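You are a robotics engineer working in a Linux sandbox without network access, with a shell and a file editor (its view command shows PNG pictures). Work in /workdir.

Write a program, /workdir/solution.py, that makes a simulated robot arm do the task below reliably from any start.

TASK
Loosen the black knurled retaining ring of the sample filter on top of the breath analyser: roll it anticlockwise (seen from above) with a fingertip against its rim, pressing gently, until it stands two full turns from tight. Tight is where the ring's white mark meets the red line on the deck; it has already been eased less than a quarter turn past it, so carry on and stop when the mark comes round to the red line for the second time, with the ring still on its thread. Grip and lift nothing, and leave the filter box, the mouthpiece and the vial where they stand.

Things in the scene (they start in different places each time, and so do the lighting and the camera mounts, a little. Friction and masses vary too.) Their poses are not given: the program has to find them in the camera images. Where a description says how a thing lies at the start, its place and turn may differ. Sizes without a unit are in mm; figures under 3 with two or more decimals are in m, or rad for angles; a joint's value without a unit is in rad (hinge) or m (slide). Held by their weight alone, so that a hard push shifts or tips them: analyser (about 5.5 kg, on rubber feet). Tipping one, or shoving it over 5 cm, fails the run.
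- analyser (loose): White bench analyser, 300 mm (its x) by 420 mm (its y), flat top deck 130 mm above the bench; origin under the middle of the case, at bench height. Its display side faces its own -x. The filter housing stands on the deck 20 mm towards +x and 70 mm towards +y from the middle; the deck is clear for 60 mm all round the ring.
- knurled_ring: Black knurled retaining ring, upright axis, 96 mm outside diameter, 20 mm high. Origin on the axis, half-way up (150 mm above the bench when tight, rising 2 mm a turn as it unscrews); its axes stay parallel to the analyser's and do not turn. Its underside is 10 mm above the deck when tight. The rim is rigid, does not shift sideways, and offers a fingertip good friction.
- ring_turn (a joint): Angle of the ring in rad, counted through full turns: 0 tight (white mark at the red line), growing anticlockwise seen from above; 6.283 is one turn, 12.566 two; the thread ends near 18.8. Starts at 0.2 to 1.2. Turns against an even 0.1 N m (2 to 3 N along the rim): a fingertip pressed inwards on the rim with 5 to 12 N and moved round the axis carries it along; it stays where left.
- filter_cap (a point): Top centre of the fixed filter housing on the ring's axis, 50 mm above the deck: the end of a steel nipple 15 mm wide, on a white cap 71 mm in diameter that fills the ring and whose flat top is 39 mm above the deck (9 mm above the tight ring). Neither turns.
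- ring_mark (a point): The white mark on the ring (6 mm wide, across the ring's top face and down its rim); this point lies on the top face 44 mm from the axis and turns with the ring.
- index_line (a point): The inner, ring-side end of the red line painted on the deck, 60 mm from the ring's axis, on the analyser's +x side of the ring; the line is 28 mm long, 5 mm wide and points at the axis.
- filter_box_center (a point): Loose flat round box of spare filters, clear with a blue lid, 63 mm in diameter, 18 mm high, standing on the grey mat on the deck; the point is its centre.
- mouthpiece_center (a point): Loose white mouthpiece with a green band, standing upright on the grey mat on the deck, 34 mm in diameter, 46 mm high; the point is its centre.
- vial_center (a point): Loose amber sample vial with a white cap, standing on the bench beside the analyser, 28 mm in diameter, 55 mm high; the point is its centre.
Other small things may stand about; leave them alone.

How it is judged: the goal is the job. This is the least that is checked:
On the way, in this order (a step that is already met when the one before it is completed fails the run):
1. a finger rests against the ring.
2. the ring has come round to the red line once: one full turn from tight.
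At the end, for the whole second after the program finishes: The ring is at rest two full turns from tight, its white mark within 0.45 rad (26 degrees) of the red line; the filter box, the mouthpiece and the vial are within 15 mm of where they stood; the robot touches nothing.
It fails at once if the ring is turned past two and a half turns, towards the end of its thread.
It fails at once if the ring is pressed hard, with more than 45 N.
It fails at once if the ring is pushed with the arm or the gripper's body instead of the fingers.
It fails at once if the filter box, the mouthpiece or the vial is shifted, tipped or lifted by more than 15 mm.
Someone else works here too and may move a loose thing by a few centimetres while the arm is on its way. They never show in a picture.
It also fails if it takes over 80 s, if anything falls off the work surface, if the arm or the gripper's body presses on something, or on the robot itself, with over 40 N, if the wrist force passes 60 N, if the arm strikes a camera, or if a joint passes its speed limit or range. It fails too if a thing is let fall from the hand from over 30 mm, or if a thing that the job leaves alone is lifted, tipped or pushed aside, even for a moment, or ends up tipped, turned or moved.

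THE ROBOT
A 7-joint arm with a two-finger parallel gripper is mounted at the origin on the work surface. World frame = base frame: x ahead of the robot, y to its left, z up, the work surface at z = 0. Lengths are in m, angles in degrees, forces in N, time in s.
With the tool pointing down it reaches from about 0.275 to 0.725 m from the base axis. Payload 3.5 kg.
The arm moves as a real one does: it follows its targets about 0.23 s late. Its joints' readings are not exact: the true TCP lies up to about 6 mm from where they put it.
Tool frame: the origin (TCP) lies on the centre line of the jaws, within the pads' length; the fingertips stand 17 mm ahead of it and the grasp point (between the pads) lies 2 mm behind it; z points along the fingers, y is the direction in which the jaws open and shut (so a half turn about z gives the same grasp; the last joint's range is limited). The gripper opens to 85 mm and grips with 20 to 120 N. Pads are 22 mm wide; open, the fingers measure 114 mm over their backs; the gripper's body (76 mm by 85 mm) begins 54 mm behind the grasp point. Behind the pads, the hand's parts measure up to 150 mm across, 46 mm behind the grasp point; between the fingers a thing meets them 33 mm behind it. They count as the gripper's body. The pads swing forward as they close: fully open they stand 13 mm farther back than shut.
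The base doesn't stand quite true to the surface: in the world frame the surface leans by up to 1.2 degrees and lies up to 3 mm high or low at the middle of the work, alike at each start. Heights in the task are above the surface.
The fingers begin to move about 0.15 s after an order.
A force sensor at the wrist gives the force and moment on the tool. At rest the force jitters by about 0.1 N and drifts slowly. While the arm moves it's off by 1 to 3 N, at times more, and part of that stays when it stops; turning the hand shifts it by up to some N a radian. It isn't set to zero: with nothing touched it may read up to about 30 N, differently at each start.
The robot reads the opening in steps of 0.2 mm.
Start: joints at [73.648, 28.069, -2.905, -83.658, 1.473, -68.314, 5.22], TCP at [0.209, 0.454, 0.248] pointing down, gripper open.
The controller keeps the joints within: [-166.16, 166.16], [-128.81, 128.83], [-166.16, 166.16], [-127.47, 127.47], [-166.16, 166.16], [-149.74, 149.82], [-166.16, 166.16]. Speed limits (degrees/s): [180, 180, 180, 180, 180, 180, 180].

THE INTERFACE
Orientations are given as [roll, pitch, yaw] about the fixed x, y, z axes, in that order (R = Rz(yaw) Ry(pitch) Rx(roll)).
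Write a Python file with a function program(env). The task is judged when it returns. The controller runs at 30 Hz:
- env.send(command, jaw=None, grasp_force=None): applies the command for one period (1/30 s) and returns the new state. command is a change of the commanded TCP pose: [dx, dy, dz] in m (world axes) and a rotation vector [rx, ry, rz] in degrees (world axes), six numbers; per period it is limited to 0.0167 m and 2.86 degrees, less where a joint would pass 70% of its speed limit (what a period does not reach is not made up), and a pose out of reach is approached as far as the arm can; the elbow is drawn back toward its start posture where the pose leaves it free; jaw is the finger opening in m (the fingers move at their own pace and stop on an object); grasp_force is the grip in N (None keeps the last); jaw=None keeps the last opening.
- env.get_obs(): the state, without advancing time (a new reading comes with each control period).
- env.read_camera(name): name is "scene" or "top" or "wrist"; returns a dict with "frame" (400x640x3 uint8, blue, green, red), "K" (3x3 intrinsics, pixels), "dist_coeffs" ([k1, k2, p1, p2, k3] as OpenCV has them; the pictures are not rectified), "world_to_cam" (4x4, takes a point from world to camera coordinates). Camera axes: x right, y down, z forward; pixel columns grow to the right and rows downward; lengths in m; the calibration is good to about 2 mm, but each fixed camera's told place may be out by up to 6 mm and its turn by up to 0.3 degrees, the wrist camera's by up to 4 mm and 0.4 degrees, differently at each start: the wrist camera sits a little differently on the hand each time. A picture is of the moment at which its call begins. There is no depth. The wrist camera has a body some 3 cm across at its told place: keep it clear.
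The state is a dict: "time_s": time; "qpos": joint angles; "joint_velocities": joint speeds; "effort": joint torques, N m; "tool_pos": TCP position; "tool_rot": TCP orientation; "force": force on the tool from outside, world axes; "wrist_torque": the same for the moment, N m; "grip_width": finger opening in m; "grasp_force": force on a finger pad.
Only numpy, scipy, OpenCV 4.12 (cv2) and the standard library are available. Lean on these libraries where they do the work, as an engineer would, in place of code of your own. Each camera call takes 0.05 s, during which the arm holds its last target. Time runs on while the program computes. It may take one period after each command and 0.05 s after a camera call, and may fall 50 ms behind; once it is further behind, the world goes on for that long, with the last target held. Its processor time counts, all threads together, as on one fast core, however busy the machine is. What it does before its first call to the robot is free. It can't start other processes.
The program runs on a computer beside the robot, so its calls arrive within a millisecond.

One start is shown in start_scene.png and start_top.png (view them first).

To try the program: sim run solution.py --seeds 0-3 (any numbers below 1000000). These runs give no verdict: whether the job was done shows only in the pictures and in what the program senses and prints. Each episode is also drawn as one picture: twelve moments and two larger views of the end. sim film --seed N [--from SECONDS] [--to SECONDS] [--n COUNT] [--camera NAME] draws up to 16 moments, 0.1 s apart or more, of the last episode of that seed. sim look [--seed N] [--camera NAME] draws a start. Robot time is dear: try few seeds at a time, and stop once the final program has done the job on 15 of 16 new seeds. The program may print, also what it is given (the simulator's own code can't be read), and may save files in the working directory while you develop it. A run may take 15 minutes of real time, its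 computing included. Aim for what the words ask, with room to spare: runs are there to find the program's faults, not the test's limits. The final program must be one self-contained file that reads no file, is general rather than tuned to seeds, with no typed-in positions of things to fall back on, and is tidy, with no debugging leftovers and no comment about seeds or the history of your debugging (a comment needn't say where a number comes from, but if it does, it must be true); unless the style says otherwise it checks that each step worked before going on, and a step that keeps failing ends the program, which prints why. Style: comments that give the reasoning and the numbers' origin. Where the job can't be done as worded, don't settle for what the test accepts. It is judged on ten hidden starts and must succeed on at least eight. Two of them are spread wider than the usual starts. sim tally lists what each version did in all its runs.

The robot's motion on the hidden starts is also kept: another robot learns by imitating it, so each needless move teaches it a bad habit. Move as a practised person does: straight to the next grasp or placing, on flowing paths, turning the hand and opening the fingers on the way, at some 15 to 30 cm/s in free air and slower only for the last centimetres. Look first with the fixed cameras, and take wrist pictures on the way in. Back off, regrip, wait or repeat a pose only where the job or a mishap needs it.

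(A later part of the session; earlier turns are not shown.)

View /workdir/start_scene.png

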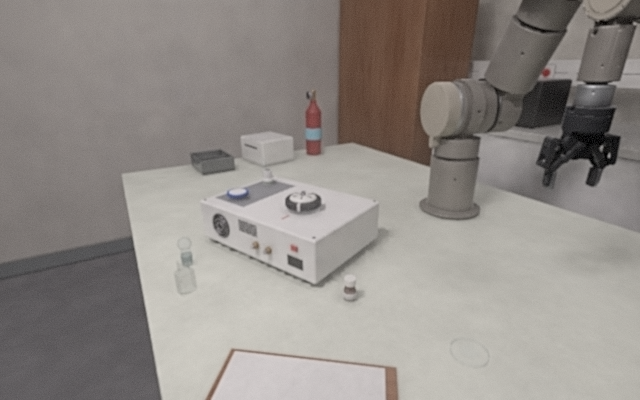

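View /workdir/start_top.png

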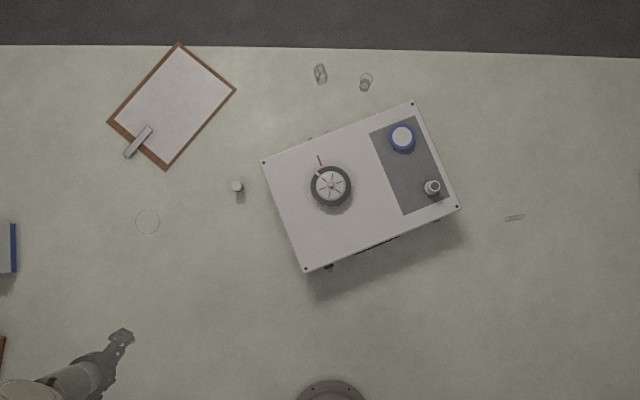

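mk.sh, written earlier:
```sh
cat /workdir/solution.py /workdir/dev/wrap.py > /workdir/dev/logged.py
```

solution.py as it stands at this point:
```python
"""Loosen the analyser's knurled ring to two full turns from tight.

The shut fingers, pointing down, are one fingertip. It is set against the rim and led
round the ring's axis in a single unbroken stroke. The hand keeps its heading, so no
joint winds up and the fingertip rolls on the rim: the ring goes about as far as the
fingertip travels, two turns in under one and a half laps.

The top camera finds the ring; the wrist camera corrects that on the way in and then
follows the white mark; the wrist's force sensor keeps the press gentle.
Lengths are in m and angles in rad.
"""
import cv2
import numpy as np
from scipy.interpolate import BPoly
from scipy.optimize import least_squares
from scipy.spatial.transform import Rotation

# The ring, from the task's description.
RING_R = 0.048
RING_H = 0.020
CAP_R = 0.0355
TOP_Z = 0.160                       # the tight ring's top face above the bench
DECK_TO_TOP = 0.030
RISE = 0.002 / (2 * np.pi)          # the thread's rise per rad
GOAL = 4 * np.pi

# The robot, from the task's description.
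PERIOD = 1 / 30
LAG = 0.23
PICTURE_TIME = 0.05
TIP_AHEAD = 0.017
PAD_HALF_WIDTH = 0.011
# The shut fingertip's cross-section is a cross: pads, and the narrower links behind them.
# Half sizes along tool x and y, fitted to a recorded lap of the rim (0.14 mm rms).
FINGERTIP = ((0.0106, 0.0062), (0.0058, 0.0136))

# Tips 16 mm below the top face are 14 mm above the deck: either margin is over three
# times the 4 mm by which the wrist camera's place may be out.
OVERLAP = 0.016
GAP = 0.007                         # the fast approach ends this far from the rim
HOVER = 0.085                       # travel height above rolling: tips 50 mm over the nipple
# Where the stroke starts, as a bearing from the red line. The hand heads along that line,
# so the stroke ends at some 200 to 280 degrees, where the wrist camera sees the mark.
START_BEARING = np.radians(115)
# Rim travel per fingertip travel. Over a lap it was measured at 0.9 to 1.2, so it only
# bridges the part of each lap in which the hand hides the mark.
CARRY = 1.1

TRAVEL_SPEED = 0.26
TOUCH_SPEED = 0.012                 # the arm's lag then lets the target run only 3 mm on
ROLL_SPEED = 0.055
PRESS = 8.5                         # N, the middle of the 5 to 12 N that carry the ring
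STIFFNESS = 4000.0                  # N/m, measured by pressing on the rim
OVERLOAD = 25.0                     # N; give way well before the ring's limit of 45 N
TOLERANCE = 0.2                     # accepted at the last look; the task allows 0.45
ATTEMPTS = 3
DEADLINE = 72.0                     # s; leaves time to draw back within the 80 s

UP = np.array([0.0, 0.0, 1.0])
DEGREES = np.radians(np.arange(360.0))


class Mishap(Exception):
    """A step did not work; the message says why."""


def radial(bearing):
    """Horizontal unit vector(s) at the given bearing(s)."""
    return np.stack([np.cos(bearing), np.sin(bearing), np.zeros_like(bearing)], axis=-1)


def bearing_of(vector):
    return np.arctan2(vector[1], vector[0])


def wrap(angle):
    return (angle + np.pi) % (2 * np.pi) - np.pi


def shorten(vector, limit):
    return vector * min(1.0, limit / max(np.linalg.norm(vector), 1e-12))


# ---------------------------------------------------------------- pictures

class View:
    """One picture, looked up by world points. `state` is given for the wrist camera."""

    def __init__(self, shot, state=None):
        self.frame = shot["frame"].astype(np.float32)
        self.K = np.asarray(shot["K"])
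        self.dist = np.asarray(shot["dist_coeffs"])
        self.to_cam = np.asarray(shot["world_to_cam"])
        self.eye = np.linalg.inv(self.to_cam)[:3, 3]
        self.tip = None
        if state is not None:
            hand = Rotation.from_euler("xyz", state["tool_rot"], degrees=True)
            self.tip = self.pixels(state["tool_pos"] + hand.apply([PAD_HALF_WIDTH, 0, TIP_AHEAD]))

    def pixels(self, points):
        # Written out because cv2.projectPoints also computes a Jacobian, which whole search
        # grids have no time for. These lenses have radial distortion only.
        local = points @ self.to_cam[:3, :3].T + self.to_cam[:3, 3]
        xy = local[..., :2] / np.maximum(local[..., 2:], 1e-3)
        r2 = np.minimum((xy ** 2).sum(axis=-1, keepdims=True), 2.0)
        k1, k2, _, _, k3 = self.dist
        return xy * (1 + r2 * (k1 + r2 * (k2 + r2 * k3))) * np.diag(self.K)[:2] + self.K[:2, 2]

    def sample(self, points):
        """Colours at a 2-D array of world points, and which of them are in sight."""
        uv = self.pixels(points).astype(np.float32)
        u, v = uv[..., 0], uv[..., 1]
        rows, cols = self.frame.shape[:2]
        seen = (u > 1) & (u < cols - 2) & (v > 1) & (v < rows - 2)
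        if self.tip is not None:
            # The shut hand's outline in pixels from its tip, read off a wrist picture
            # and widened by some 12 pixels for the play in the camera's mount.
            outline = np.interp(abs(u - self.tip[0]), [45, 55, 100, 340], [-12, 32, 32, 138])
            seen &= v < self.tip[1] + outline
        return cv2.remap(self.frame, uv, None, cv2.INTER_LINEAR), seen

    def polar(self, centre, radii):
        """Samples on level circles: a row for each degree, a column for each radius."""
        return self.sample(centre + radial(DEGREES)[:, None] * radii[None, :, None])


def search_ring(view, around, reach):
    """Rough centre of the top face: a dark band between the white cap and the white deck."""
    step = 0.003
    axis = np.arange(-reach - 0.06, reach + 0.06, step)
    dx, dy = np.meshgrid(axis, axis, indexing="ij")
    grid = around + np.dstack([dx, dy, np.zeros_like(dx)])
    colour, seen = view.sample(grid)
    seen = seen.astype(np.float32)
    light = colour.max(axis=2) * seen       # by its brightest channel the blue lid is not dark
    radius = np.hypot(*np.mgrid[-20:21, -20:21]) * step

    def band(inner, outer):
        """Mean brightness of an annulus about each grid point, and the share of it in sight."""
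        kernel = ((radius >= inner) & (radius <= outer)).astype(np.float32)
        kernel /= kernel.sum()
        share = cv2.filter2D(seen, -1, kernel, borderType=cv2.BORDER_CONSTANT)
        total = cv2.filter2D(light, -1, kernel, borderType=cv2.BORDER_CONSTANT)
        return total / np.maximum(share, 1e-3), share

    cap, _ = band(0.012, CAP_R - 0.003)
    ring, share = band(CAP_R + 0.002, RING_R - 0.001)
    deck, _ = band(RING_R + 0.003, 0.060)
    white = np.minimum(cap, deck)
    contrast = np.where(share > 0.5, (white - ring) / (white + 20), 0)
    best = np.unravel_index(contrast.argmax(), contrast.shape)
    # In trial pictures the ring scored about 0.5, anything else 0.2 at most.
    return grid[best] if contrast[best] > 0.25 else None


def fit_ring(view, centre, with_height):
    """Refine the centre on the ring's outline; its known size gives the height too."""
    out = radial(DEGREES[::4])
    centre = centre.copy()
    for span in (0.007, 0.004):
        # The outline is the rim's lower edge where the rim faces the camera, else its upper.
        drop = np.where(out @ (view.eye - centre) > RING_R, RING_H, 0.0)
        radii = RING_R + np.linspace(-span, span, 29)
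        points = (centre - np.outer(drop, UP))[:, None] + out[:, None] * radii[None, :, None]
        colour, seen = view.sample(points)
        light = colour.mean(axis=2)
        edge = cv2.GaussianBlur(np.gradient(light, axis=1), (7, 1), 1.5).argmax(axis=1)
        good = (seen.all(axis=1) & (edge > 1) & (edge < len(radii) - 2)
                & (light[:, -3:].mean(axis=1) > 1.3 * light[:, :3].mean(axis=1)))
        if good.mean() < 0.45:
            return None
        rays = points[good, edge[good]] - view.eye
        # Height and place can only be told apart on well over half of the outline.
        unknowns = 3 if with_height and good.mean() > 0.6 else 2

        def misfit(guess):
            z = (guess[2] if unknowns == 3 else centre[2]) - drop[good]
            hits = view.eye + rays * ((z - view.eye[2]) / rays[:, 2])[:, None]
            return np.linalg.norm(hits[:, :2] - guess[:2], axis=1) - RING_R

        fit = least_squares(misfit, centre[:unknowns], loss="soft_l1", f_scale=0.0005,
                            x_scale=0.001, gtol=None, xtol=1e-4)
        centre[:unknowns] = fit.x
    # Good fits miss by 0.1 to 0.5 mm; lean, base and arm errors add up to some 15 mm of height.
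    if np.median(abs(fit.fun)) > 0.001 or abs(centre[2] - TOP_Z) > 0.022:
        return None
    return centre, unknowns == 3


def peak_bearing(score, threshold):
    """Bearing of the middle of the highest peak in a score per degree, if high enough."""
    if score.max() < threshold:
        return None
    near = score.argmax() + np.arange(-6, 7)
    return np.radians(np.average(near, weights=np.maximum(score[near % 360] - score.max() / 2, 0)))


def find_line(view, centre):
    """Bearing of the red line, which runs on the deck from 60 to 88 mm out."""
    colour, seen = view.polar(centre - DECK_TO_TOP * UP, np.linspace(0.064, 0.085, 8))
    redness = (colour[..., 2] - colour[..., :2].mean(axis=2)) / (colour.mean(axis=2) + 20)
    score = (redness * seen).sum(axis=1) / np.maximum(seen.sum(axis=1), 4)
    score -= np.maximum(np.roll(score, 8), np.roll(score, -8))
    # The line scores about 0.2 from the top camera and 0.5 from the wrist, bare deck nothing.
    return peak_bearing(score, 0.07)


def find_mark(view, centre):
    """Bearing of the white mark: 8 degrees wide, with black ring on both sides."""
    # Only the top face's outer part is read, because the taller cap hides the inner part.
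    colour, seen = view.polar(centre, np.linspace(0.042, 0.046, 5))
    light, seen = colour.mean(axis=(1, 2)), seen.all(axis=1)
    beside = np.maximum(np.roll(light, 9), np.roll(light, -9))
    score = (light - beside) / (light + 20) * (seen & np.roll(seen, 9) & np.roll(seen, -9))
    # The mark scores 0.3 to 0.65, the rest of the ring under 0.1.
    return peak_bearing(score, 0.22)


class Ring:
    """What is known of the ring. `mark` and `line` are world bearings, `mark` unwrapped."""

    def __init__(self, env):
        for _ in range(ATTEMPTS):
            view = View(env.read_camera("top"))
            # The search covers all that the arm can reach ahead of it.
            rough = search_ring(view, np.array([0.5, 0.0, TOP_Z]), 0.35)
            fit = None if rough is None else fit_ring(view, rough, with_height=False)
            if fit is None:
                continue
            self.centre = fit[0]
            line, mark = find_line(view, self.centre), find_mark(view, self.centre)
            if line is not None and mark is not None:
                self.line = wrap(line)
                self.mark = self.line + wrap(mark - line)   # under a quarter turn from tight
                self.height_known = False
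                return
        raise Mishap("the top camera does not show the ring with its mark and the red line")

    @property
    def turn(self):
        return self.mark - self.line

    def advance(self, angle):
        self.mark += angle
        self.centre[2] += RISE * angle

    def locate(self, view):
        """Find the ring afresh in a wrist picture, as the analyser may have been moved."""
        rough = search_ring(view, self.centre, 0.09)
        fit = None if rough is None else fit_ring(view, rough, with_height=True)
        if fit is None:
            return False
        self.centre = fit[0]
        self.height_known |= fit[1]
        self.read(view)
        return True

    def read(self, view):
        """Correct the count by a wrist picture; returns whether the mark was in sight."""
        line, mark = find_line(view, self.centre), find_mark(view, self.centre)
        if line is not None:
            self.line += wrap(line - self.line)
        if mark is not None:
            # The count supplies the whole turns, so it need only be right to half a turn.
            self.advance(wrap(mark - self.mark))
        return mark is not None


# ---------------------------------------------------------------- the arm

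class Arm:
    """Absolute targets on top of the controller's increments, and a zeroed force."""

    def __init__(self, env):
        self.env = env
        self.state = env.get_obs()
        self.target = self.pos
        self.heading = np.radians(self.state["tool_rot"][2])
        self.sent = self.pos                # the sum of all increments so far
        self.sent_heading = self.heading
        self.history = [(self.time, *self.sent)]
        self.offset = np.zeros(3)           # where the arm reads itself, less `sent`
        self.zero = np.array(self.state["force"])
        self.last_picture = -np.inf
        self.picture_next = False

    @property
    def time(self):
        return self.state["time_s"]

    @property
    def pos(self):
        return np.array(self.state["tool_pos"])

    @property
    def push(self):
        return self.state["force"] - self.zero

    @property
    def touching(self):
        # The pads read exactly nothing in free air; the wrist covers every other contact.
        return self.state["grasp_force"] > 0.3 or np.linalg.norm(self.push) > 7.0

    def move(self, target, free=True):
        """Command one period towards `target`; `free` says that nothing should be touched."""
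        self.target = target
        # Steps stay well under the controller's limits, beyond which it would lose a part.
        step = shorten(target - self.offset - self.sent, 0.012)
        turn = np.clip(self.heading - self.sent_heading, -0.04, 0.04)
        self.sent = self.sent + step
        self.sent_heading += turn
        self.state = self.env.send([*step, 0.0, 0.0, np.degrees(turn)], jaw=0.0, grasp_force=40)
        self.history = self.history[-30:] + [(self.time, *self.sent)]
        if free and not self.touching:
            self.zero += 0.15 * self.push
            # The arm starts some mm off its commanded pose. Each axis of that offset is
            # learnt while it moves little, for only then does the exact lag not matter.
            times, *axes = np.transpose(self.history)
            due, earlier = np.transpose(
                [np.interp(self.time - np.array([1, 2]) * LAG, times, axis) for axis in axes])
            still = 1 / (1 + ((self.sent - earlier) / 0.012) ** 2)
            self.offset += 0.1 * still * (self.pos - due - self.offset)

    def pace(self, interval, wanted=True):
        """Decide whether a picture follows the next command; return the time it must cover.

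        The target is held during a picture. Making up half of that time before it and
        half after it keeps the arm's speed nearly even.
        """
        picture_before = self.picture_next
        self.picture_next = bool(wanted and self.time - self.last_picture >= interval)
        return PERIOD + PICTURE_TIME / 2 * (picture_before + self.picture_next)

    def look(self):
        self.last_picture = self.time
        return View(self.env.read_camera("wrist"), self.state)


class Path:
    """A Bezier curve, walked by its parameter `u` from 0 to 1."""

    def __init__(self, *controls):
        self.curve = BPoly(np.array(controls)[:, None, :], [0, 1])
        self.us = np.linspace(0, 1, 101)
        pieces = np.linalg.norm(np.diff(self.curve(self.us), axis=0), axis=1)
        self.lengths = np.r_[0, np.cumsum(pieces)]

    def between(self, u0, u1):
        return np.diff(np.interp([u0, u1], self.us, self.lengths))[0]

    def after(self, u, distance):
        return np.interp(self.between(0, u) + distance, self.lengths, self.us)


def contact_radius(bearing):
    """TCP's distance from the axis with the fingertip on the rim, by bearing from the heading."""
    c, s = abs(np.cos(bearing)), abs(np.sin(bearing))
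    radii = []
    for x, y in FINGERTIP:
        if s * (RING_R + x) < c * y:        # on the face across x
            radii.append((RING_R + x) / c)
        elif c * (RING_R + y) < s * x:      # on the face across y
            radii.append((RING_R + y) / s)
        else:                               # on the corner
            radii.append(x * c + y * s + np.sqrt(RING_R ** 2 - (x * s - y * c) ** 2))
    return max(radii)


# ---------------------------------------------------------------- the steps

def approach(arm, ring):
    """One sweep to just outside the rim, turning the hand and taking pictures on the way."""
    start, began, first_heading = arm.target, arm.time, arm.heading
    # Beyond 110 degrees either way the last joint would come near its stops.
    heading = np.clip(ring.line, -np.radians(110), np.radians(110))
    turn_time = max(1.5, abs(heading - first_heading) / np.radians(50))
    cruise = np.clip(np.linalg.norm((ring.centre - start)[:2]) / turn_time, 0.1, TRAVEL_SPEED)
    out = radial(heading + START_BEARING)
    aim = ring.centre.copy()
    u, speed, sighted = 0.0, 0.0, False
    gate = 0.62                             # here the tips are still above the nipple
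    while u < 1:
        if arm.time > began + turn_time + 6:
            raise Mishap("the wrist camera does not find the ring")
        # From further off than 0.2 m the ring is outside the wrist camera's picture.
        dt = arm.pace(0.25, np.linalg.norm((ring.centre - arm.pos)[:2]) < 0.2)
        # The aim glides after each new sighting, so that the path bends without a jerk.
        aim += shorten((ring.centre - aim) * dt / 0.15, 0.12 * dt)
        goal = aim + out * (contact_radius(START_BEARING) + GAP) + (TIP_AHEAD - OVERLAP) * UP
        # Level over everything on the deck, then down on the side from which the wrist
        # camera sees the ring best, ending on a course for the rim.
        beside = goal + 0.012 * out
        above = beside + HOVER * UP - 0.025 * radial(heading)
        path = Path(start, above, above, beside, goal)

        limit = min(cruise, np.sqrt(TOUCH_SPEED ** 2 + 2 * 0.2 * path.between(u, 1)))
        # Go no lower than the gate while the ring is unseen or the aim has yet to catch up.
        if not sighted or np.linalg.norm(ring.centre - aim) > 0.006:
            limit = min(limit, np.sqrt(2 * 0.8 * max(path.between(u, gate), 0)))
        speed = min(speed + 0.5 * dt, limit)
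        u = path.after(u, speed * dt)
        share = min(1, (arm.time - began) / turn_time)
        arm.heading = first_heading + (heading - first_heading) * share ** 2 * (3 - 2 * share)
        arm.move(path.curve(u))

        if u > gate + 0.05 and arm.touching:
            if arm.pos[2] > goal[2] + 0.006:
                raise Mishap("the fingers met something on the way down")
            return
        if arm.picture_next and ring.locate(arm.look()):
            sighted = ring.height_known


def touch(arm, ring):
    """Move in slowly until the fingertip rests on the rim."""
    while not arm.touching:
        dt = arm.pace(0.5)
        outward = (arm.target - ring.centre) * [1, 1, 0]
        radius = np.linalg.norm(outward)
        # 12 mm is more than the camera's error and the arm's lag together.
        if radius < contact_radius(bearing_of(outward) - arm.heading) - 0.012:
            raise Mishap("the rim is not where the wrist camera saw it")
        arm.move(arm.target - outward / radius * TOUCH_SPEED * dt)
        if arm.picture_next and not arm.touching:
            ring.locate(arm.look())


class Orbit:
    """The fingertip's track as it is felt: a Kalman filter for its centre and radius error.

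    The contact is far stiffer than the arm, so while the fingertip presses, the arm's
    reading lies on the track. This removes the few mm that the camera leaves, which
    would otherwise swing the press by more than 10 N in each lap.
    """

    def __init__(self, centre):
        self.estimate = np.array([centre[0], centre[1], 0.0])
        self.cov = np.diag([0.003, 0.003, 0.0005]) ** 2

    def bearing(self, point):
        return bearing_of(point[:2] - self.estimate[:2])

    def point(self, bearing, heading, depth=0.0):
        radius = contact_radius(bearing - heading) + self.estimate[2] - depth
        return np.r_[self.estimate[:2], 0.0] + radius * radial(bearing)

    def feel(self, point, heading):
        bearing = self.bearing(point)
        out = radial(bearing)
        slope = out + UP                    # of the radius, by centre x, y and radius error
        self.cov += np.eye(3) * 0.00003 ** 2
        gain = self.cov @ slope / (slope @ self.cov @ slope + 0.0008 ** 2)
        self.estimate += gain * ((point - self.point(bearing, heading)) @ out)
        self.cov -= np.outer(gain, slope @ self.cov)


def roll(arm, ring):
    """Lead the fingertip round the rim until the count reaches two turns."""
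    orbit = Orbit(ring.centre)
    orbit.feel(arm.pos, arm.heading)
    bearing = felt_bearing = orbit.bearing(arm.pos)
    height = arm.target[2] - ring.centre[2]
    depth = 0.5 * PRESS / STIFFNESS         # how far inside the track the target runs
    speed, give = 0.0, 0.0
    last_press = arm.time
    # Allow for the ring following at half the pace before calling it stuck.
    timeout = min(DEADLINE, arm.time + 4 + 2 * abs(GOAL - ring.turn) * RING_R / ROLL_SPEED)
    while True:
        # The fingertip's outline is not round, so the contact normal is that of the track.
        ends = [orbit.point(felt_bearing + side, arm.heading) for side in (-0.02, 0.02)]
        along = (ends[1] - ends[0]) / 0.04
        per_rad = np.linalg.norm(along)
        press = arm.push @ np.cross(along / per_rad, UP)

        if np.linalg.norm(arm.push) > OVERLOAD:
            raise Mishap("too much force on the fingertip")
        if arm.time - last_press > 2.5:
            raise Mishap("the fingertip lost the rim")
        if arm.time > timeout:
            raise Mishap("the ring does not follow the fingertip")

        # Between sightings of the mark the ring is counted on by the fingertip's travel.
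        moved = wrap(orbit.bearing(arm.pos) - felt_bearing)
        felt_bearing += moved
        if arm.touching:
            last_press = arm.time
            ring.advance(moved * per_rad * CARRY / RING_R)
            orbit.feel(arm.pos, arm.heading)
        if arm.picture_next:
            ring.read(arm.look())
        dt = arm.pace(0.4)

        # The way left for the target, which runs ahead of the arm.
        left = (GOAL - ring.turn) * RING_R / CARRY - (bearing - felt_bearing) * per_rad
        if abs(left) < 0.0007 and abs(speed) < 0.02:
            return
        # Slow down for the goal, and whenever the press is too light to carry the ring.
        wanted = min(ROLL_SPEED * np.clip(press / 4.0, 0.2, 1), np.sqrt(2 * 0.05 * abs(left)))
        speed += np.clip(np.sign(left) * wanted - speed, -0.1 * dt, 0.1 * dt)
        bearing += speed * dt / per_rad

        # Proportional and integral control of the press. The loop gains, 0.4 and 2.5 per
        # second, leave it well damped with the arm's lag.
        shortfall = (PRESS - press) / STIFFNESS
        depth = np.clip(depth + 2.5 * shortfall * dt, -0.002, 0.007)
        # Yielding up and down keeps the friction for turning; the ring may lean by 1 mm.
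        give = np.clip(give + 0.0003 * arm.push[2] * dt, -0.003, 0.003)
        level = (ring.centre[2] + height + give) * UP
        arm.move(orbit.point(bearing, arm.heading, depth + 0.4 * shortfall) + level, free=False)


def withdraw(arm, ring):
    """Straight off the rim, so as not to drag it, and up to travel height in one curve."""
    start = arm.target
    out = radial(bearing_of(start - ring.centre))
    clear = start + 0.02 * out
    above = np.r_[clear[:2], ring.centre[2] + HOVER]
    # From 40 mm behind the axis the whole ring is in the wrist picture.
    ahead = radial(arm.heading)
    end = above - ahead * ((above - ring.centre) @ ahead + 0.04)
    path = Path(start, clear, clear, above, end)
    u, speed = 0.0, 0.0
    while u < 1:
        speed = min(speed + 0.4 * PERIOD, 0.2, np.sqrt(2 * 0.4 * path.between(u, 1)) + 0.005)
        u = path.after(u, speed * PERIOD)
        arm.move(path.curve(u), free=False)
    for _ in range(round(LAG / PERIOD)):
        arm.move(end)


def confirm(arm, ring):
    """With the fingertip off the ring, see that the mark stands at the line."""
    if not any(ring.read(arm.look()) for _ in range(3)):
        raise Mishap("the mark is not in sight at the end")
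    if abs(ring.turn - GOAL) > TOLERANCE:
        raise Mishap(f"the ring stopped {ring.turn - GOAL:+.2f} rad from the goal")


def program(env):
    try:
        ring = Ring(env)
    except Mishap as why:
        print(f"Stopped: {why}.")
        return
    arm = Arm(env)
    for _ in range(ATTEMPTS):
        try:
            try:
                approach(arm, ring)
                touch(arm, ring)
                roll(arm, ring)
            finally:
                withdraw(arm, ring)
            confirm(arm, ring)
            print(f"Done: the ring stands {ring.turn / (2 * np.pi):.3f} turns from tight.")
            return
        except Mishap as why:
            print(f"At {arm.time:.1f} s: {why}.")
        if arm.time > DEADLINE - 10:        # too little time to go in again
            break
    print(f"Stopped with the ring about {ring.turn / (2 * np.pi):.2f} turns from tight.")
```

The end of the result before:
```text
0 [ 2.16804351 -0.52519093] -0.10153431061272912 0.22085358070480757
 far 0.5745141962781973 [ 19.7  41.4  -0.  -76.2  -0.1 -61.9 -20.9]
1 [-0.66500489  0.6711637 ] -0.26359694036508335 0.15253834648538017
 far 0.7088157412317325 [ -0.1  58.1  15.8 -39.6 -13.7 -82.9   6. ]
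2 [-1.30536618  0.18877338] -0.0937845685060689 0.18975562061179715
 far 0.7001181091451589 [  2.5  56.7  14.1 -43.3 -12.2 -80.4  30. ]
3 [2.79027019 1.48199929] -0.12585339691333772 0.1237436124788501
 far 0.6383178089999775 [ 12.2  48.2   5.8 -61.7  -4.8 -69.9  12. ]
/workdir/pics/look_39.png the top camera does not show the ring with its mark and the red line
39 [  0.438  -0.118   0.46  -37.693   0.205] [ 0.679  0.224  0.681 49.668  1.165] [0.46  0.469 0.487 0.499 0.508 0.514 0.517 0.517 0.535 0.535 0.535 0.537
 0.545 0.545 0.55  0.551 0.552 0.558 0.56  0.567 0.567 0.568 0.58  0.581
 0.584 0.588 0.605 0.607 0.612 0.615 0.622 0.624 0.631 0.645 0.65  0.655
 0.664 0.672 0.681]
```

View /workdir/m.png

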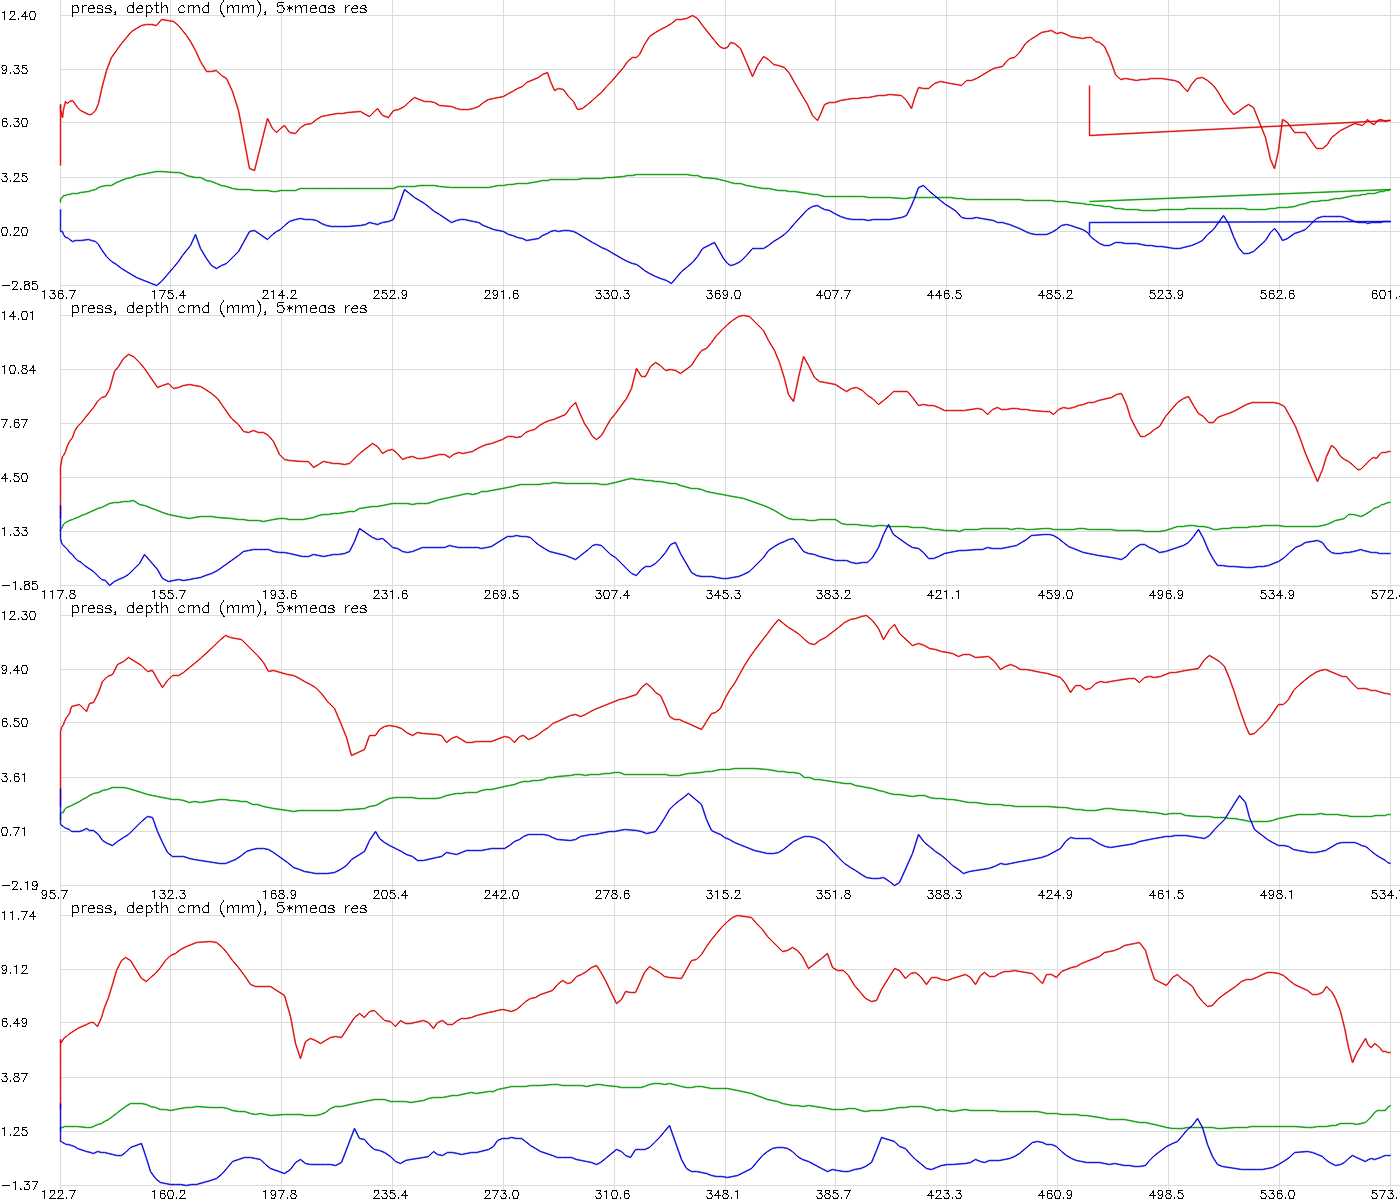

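```bash
cd /workdir; cat > dev/t3.py <<'E'
import sys,pickle,cv2,numpy as np
sys.path.insert(0,'/workdir');import solution as S;from solution import *
d=pickle.load(open('/workdir/dev/d_2779.pkl','rb'))['top']
pb=S.peak_bearing;sc=[]
def f(s,t): sc.append(round(float(s.max()),2));return pb(s,t)
S.peak_bearing=f
crops=[]
for k,fn in enumerate(open('/workdir/dev/looks.txt').read().split()):
    im=cv2.imread(fn);v=View(dict(d,frame=im));r=search_ring(v,np.array([.5,0,.16]),.35);ft=None if r is None else fit_ring(v,r,False);sc.clear()
    if ft: l=find_line(v,ft[0]);m=find_mark(v,ft[0])
    print(100+k,fn[-11:],r,ft and np.hypot(*ft[0][:2]).round(3),sc,ft and l and np.degrees(wrap(l)).round())
    u=v.pixels(r).astype(int);crops.append(cv2.resize(im[u[1]-40:u[1]+40,u[0]-40:u[0]+40],None,fx=2,fy=2))
cv2.imwrite('m.png',np.vstack([np.hstack(crops[i:i+8]) for i in range(0,40,8)]))
E
python3 dev/t3.py
```

View /workdir/pics/look_39.png

View /workdir/m.png

```text
100 /look_9.png [0.624 0.025 0.16 ] 0.624 [0.13, 0.51] -38.0
101 look_10.png [ 0.603 -0.119  0.16 ] 0.615 [0.27, 0.65] -21.0
102 look_11.png [0.489 0.091 0.16 ] 0.499 [0.17, 0.55] -25.0
103 look_12.png [0.462 0.085 0.16 ] 0.469 [0.21, 0.65] 17.0
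104 look_13.png [0.591 0.121 0.16 ] 0.605 [0.2, 0.75] -32.0
105 look_14.png [0.63  0.202 0.16 ] 0.664 [0.17, 0.52] -1.0
106 look_15.png [ 0.576 -0.083  0.16 ] 0.584 [0.22, 0.63] -23.0
107 look_16.png [0.639 0.148 0.16 ] 0.655 [0.18, 0.64] 34.0
108 look_17.png [ 0.618 -0.038  0.16 ] 0.622 [0.21, 0.55] 1.0
109 look_18.png [0.507 0.169 0.16 ] 0.535 [0.21, 0.68] 9.0
110 look_19.png [0.576 0.061 0.16 ] 0.581 [0.21, 0.66] 5.0
111 look_20.png [0.546 0.073 0.16 ] 0.551 [0.22, 0.64] 13.0
112 look_21.png [0.549 0.043 0.16 ] 0.552 [0.23, 0.67] -17.0
113 look_22.png [0.453 0.076 0.16 ] 0.46 [0.17, 0.61] 28.0
114 look_23.png [ 0.537 -0.089  0.16 ] 0.545 [0.25, 0.7] 0.0
115 look_24.png [0.585 0.166 0.16 ] 0.607 [0.2, 0.65] 12.0
116 look_25.png [0.585 0.052 0.16 ] 0.588 [0.18, 0.6] 26.0
117 look_26.png [0.507 0.019 0.16 ] 0.508 [0.19, 0.67] 9.0
118 look_27.png [0.678 0.046 0.16 ] 0.681 [0.24, 0.67] -15.0
119 look_28.png [0.552 0.094 0.16 ] 0.56 [0.23, 0.69] -33.0
120 look_29.png [ 0.531 -0.062  0.16 ] 0.535 [0.2, 0.61] -11.0
121 look_30.png [0.528 0.091 0.16 ] 0.537 [0.17, 0.53] 14.0
122 look_31.png [ 0.645 -0.062  0.16 ] 0.65 [0.16, 0.47] 3.0
123 look_32.png [ 0.534 -0.044  0.16 ] 0.535 [0.23, 0.65] -11.0
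124 look_33.png [0.54  0.064 0.16 ] 0.545 [0.18, 0.65] -3.0
125 look_34.png [ 0.558 -0.101  0.16 ] 0.567 [0.14, 0.56] -28.0
126 look_35.png [0.633 0.223 0.16 ] 0.672 [0.19, 0.64] 45.0
127 look_36.png [0.552 0.073 0.16 ] 0.558 [0.18, 0.56] 7.0
128 look_37.png [ 0.576 -0.065  0.16 ] 0.58 [0.22, 0.63] -13.0
129 look_38.png [0.561 0.073 0.16 ] 0.567 [0.22, 0.67] 17.0
130 look_39.png [0.549 0.004 0.16 ] None [] None
131 look_40.png [0.504 0.088 0.16 ] 0.514 [0.2, 0.69] 1.0
132 look_41.png [0.549 0.034 0.16 ] 0.55 [0.21, 0.68] 23.0
133 look_42.png [0.624 0.082 0.16 ] 0.631 [0.15, 0.5] -8.0
134 look_43.png [0.513 0.049 0.16 ] 0.517 [0.15, 0.66] -4.0
135 look_44.png [ 0.513 -0.059  0.16 ] 0.517 [0.18, 0.62] 17.0
136 look_45.png [ 0.603 -0.101  0.16 ] 0.612 [0.21, 0.63] 1.0
137 look_46.png [0.564 0.052 0.16 ] 0.568 [0.16, 0.56] -10.0
138 look_47.png [0.438 0.214 0.16 ] 0.487 [0.17, 0.53] 50.0
139 look_48.png [0.645 0.004 0.16 ] 0.645 [0.17, 0.56] -3.0
```

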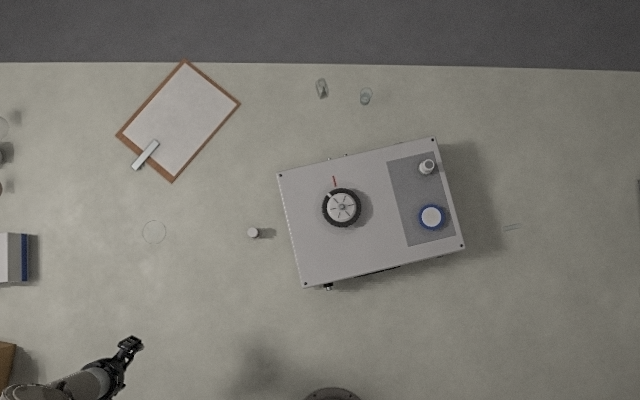

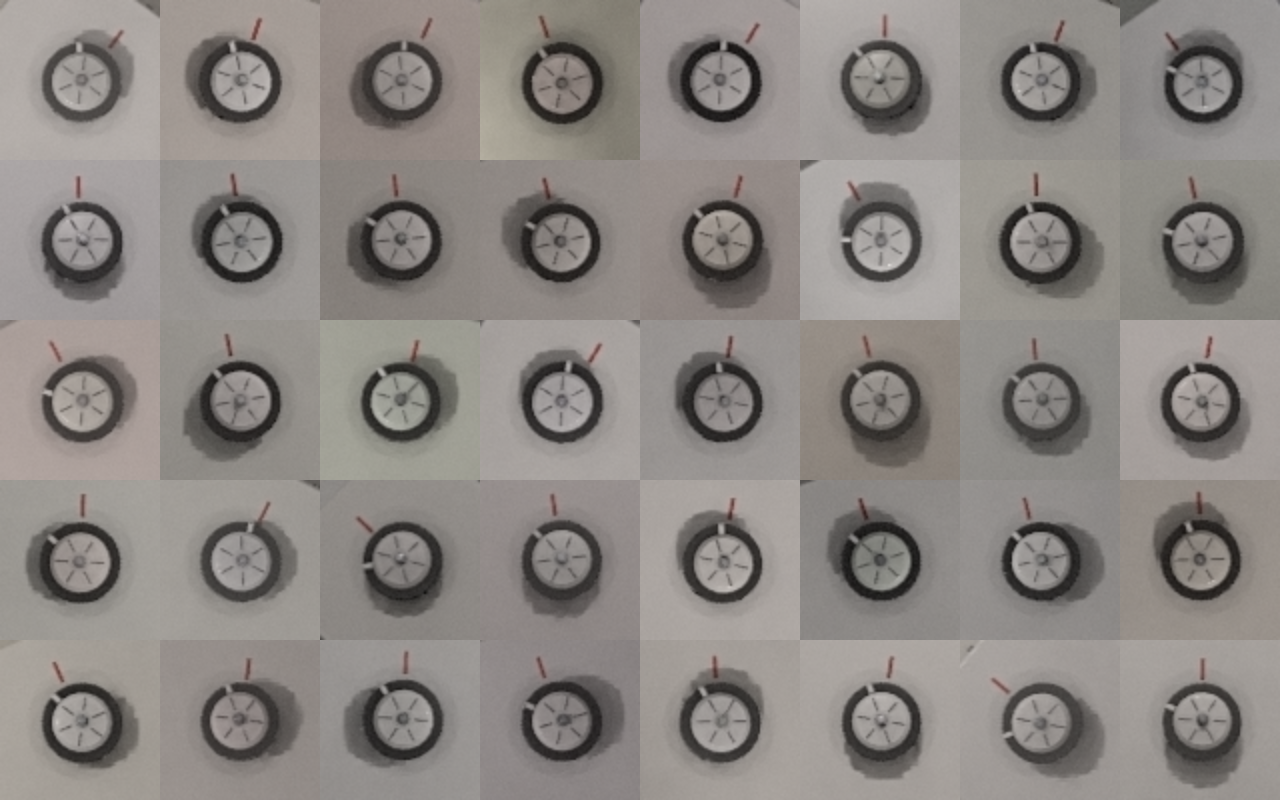

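```bash
cd /workdir; python3 - <<'E'
s=open('solution.py').read()
def R(a,b):
    global s
    assert s.count(a)==1,(s.count(a),a); s=s.replace(a,b)
R('''    # Good fits miss by 0.1 to 0.5 mm; lean, base and arm errors add up to some 15 mm of height.
    if np.median(abs(fit.fun)) > 0.001 or abs(centre[2] - TOP_Z) > 0.022:
''','''    # Good fits miss by well under a pixel. The errors of bench, arm and camera add up to
    # some 15 mm of height, and the ring rises by 4.
    pixel = np.linalg.norm(centre - view.eye) / view.K[0, 0]
    if np.median(abs(fit.fun)) > max(0.001, pixel) or abs(centre[2] - TOP_Z) > 0.022:
''')
R('''    # In trial pictures the ring scored about 0.5, anything else 0.2 at most.
    return grid[best] if contrast[best] > 0.25 else None''','''    # The ring scores about 0.5. The bar can be low, as the outline fit has the last word.
    return grid[best] if contrast[best] > 0.15 else None''')
R('''TIP_AHEAD = 0.017
''','''REACH = 0.725                       # with the tool pointing straight down
TIP_AHEAD = 0.017
''')
R('''        self.sent = self.pos                # the sum of all increments so far
        self.sent_heading = self.heading
''','''        self.lean = np.zeros(3)             # rotation vector away from pointing down
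        self.sent = self.pos                # the sum of all increments so far
        self.sent_turn = self.orientation
''')
R('''    @property
    def push(self):''','''    @property
    def orientation(self):
        """The wanted orientation, relative to a hand that points down with heading 0."""
        return Rotation.from_rotvec(self.lean) * Rotation.from_rotvec(self.heading * UP)

    @property
    def push(self):''')
R('''        turn = np.clip(self.heading - self.sent_heading, -0.04, 0.04)
''','''        turn = shorten((self.orientation * self.sent_turn.inv()).as_rotvec(), 0.04)
''')
R('''        self.sent_heading += turn
        self.state = self.env.send([*step, 0.0, 0.0, np.degrees(turn)], jaw''','''        self.sent_turn = Rotation.from_rotvec(turn) * self.sent_turn
        self.state = self.env.send([*step, *np.degrees(turn)], jaw''')
R('''# ---------------------------------------------------------------- the steps
''','''def lean_for(centre):
    """Point the fingers a little away from the base if the far side of the lap needs it."""
    beyond = np.linalg.norm(centre[:2]) + contact_radius(np.pi / 2) + 0.01 - REACH
    # The wrist is roughly 0.3 m above the TCP, so each degree adds about 5 mm of reach.
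    return np.cross(radial(bearing_of(centre)), UP) * np.clip(beyond / 0.3, 0, np.radians(10))


# ---------------------------------------------------------------- the steps
''')
R('''        arm.move(path.curve(u))

''','''        arm.lean += shorten(lean_for(aim) - arm.lean, np.radians(6) * dt)
        arm.move(path.curve(u))

''')
R("gains, 0.4 and 2.5 per","gains, 0.6 and 4 per")
R("depth + 2.5 * shortfall","depth + 4.0 * shortfall")
R("depth + 0.4 * shortfall","depth + 0.6 * shortfall")
R("depth = 0.5 * PRESS / STIFFNESS         # how far inside the track the target runs","depth = 0.0                             # how far inside the track the target runs")
open('solution.py','w').write(s)
E
python3 dev/t3.py | grep -c None; sh dev/mk.sh; sim run dev/logged.py --seeds 118; sim run dev/logged.py --seeds 126;  sim run dev/logged.py --seeds 138; sim run dev/logged.py --seeds 100
```

```text
0
seed 118: ran (16.18 s)
  peaks (forces smoothed over 0.04 s; joint_speed as a share of its limit): {'wrist_N': 14.42, 'joint_speed': 0.2}
  printed:
    Done: the ring stands 1.997 turns from tight.
    log 4
    approach@0.1 touch@3.0 roll@3.9 withdraw@13.7 confirm@14.8 turn0 0.82 top [0.661 0.064 0.16 ]
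    fixes 2.1:- 2.4:[ 4 -4 -5] 2.7:[ 4 -4 -4] 3.0:[ 4 -3 -3] 3.5:[ 2 -7 -7]
    pad press pct0/5/50/95/100 [ 4.1  5.6  8.3 11.  12.4] |Fxy| [ 5.   5.9  8.7 11.6 12.9] fz -9.3..4.1
    innov sum 0.18 max 0.38 last [0.054 0.008 0.012 0.071]
    end bearing 222 q7 27 seen xxxxxx...........xxxxx
seed 118 drawn, picture: /workdir/pics/film_8_118.png
1 run
seed 126: ran (15.27 s)
  peaks (forces smoothed over 0.04 s; joint_speed as a share of its limit): {'wrist_N': 15.9, 'joint_speed': 0.17}
  printed:
    Done: the ring stands 1.999 turns from tight.
    log 5
    approach@0.1 touch@2.5 roll@3.3 withdraw@12.8 confirm@13.9 turn0 0.91 top [0.616 0.222 0.16 ]
    fixes 1.6:- 1.9:[ 5 -3 -2] 2.2:[ 4 -2 -2] 2.5:[ 3 -2 -2] 3.0:[ 3 -3 -2]
    pad press pct0/5/50/95/100 [ 5.1  5.6  7.9 11.9 14.1] |Fxy| [ 5.7  6.3  8.2 12.5 14.6] fz -7.9..5.3
    innov sum 0.52 max 0.77 last [-0.014 -0.02  -0.013  0.091]
    end bearing 206 q7 -22 seen xxxxxx...........xxxx
seed 126 drawn, picture: /workdir/pics/film_9_126.png
1 run
seed 138: ran (15.18 s)
  peaks (forces smoothed over 0.04 s; joint_speed as a share of its limit): {'wrist_N': 12.33, 'joint_speed': 0.16}
  printed:
    Done: the ring stands 1.998 turns from tight.
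    log 6
    approach@0.1 touch@2.2 roll@3.2 withdraw@12.6 confirm@13.8 turn0 1.00 top [0.436 0.195 0.16 ]
    fixes 1.2:[-3  8  0] 1.5:[ 0  7 -1] 1.8:[ 0  6 -1] 2.0:[0 6 0] 2.6:[ 1  6 -1] 3.1:[ 1  6 -1]
    pad press pct0/5/50/95/100 [ 3.6  5.7  8.1 10.8 11.4] |Fxy| [ 4.4  6.2  8.6 11.  11.9] fz -5.6..5.4
    innov sum 0.59 max 0.48 last [-0.048  0.     0.     0.08 ]
    end bearing 202 q7 -29 seen xxxxx...........xxx..
seed 138 drawn, picture: /workdir/pics/film_10_138.png
1 run
seed 100: ran (16.53 s)
  peaks (forces smoothed over 0.04 s; joint_speed as a share of its limit): {'wrist_N': 12.17, 'joint_speed': 0.22}
  printed:
    Done: the ring stands 1.995 turns from tight.
    log 7
    approach@0.1 touch@3.6 roll@4.4 withdraw@14.0 confirm@15.2 turn0 0.71 top [ 0.622 -0.001  0.16 ]
    fixes 2.2:- 2.5:[ 5  3 -4] 2.8:[ 3  6 -3] 3.1:[ 3  6 -2] 3.4:[ 4  6 -3] 3.9:[ 3  7 -1]
    pad press pct0/5/50/95/100 [ 5.4  6.4  8.4 10.7 11.6] |Fxy| [ 5.9  6.9  8.8 11.3 11.9] fz -5.5..4.0
    innov sum 0.53 max 0.62 last [-0.009 -0.025  0.004  0.083]
    end bearing 215 q7 46 seen xxxxxx...........xxxxx
seed 100 drawn, picture: /workdir/pics/film_11_100.png
1 run
```

```bash
cd /workdir; cat > dev/t4.py <<'E'
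import sys,pickle,cv2,numpy as np
sys.path.insert(0,'/workdir');import solution as S;from solution import *
np.set_printoptions(precision=1,suppress=True,linewidth=160)
ls=S.least_squares;last=[]
def f(*a,**k): r=ls(*a,**k);last.append(r);return r
S.least_squares=f;ims=[]
for k in sys.argv[1:]:
    log,pics,ev,inn,loc=pickle.load(open('dev/log_%s.pkl'%k,'rb'));tr=[e for e in ev if e[0]=='roll'][0][1];print(k)
    c=ev[0][3]
    for n,o,s in pics[1:]:
        if o['time_s']>tr+1.2:break
        v=View(s,o);r=search_ring(v,c,.09);ft=None if r is None else fit_ring(v,r,True)
        if ft:
            c=ft[0];print('  %.1f'%o['time_s'],(r-ev[0][3])*1e3,(c-ev[0][3])*1e3,ft[1],len(last[-1].fun),np.percentile(abs(last[-1].fun)*1e3,[50,75,90]))
            im=s['frame'].copy()
            for dz in (0,.02):
                for p in v.pixels(c-dz*UP+RING_R*radial(DEGREES[::4])): cv2.circle(im,tuple(p.round().astype(int)),1,(0,255,0) if dz else (0,0,255),-1)
            if k==sys.argv[1]: ims.append(im)
cv2.imwrite('m.png',np.vstack([np.hstack(ims[i:i+2]) for i in (0,2,4)]))
E
python3 dev/t4.py 4 7 5 6 2
```

View /workdir/m.png

```text
4
  2.4 [ 6. -3.  0.] [ 3.9 -3.7 -4.6] True 55 [0.2 0.3 0.5]
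  2.7 [ 3.9 -3.7 -4.6] [ 3.8 -3.5 -4.2] True 74 [0.2 0.3 0.8]
  3.0 [ 3.8 -3.5 -4.2] [ 4.  -2.8 -3.1] True 67 [0.2 0.4 1.2]
  3.5 [ 4.  -2.8 -3.1] [ 2.1 -6.6 -7.2] True 60 [0.5 0.8 1.3]
  4.0 [ 2.1 -6.6 -7.2] [ 2.4 -6.  -6.8] True 59 [0.4 0.8 1.3]
  4.4 [ 2.4 -6.  -6.8] [ 3.  -5.3 -5.9] True 62 [0.3 0.7 1.2]
  4.9 [ 3.  -5.3 -5.9] [ 4.3 -3.2 -3.2] True 65 [0.1 0.3 0.6]
7
  2.5 [6. 6. 0.] [ 5.4  2.9 -3.8] False 54 [0.6 1.  2.4]
  2.8 [ 2.4  5.9 -3.8] [ 3.3  5.8 -3. ] True 89 [0.2 0.7 1.8]
  3.1 [ 3.3  5.8 -3. ] [ 2.9  6.2 -2. ] True 81 [0.2 0.3 1. ]
  3.4 [ 2.9  6.2 -2. ] [ 3.5  6.1 -2.5] True 82 [0.2 0.4 0.9]
  3.9 [ 0.5  6.1 -2.5] [ 2.6  6.4 -1.2] True 55 [0.2 0.3 0.9]
  4.5 [ 2.6  6.4 -1.2] [-0.4  4.1 -5.1] True 58 [0.5 1.  1.9]
  4.9 [-0.4  4.1 -5.1] [ 0.   4.6 -4.2] True 61 [0.3 1.  1.7]
  5.3 [ 0.   4.6 -4.2] [ 2.1  5.9 -1.6] True 62 [0.2 0.5 1.1]
5
  1.9 [3. 0. 0.] [ 5.2 -2.8 -2.4] True 85 [0.3 0.5 0.7]
  2.2 [ 5.2 -2.8 -2.4] [ 4.1 -2.  -2. ] True 79 [0.2 0.3 0.5]
  2.5 [ 4.1 -2.  -2. ] [ 3.2 -1.7 -1.5] True 62 [0.2 0.3 0.9]
  3.0 [ 3.2 -1.7 -1.5] [ 3.5 -2.9 -2.3] False 52 [0.2 0.6 1.9]
  3.5 [ 3.5 -2.9 -2.3] [ 4.  -3.7 -3.3] False 53 [0.4 0.9 1.9]
  3.9 [ 4.  -3.7 -3.3] [ 4.  -3.9 -3.2] True 61 [0.4 0.8 1.9]
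  4.4 [ 4.  -3.9 -3.2] [ 3.  -2.4 -1. ] True 66 [0.1 0.3 0.5]
6
  1.2 [-6.  9.  0.] [-2.6  8.3  0. ] False 51 [0.5 1.3 1.9]
  1.5 [0.4 8.3 0. ] [-0.5  6.6 -1. ] True 79 [0.2 0.4 0.8]
  1.8 [-0.5  6.6 -1. ] [ 0.2  6.5 -0.5] True 81 [0.2 0.3 0.9]
  2.0 [ 0.2  6.5 -0.5] [ 0.3  6.  -0.4] True 76 [0.1 0.4 0.7]
  2.6 [ 0.3  6.  -0.4] [ 0.6  5.6 -0.7] True 60 [0.1 0.3 0.7]
  3.1 [ 0.6  5.6 -0.7] [ 0.7  5.6 -0.8] True 56 [0.2 0.3 0.9]
  3.6 [ 0.7  5.6 -0.8] [ 0.9  5.4 -1. ] True 56 [0.2 0.4 1.2]
  4.0 [ 0.9  5.4 -1. ] [ 1.1  5.1 -1.1] True 63 [0.3 0.8 1.6]
2
  2.4 [ 9. -3.  0.] [ 8.8 -2.6  0. ] False 54 [0.5 1.2 2.3]
  2.7 [ 8.8 -2.6  0. ] [ 6.9 -6.5 -5.3] True 72 [0.2 0.4 0.7]
  3.0 [ 6.9 -6.5 -5.3] [ 7.  -6.4 -5.1] True 76 [0.2 0.4 0.6]
  3.2 [ 7.  -6.4 -5.1] [ 6.8 -6.5 -4.9] True 78 [0.2 0.4 0.8]
  3.8 [ 6.8 -6.5 -4.9] [ 6.7 -6.4 -4.6] False 51 [0.2 0.3 0.9]
  4.2 [ 6.7 -6.4 -4.6] [  4.4 -10.1  -8.7] True 55 [0.4 1.  2. ]
  4.7 [  4.4 -10.1  -8.7] [ 5.1 -9.2 -7.6] True 61 [0.4 1.5 2.1]
  5.2 [ 5.1 -9.2 -7.6] [ 6.6 -7.3 -5.2] True 68 [0.2 0.4 1. ]
```

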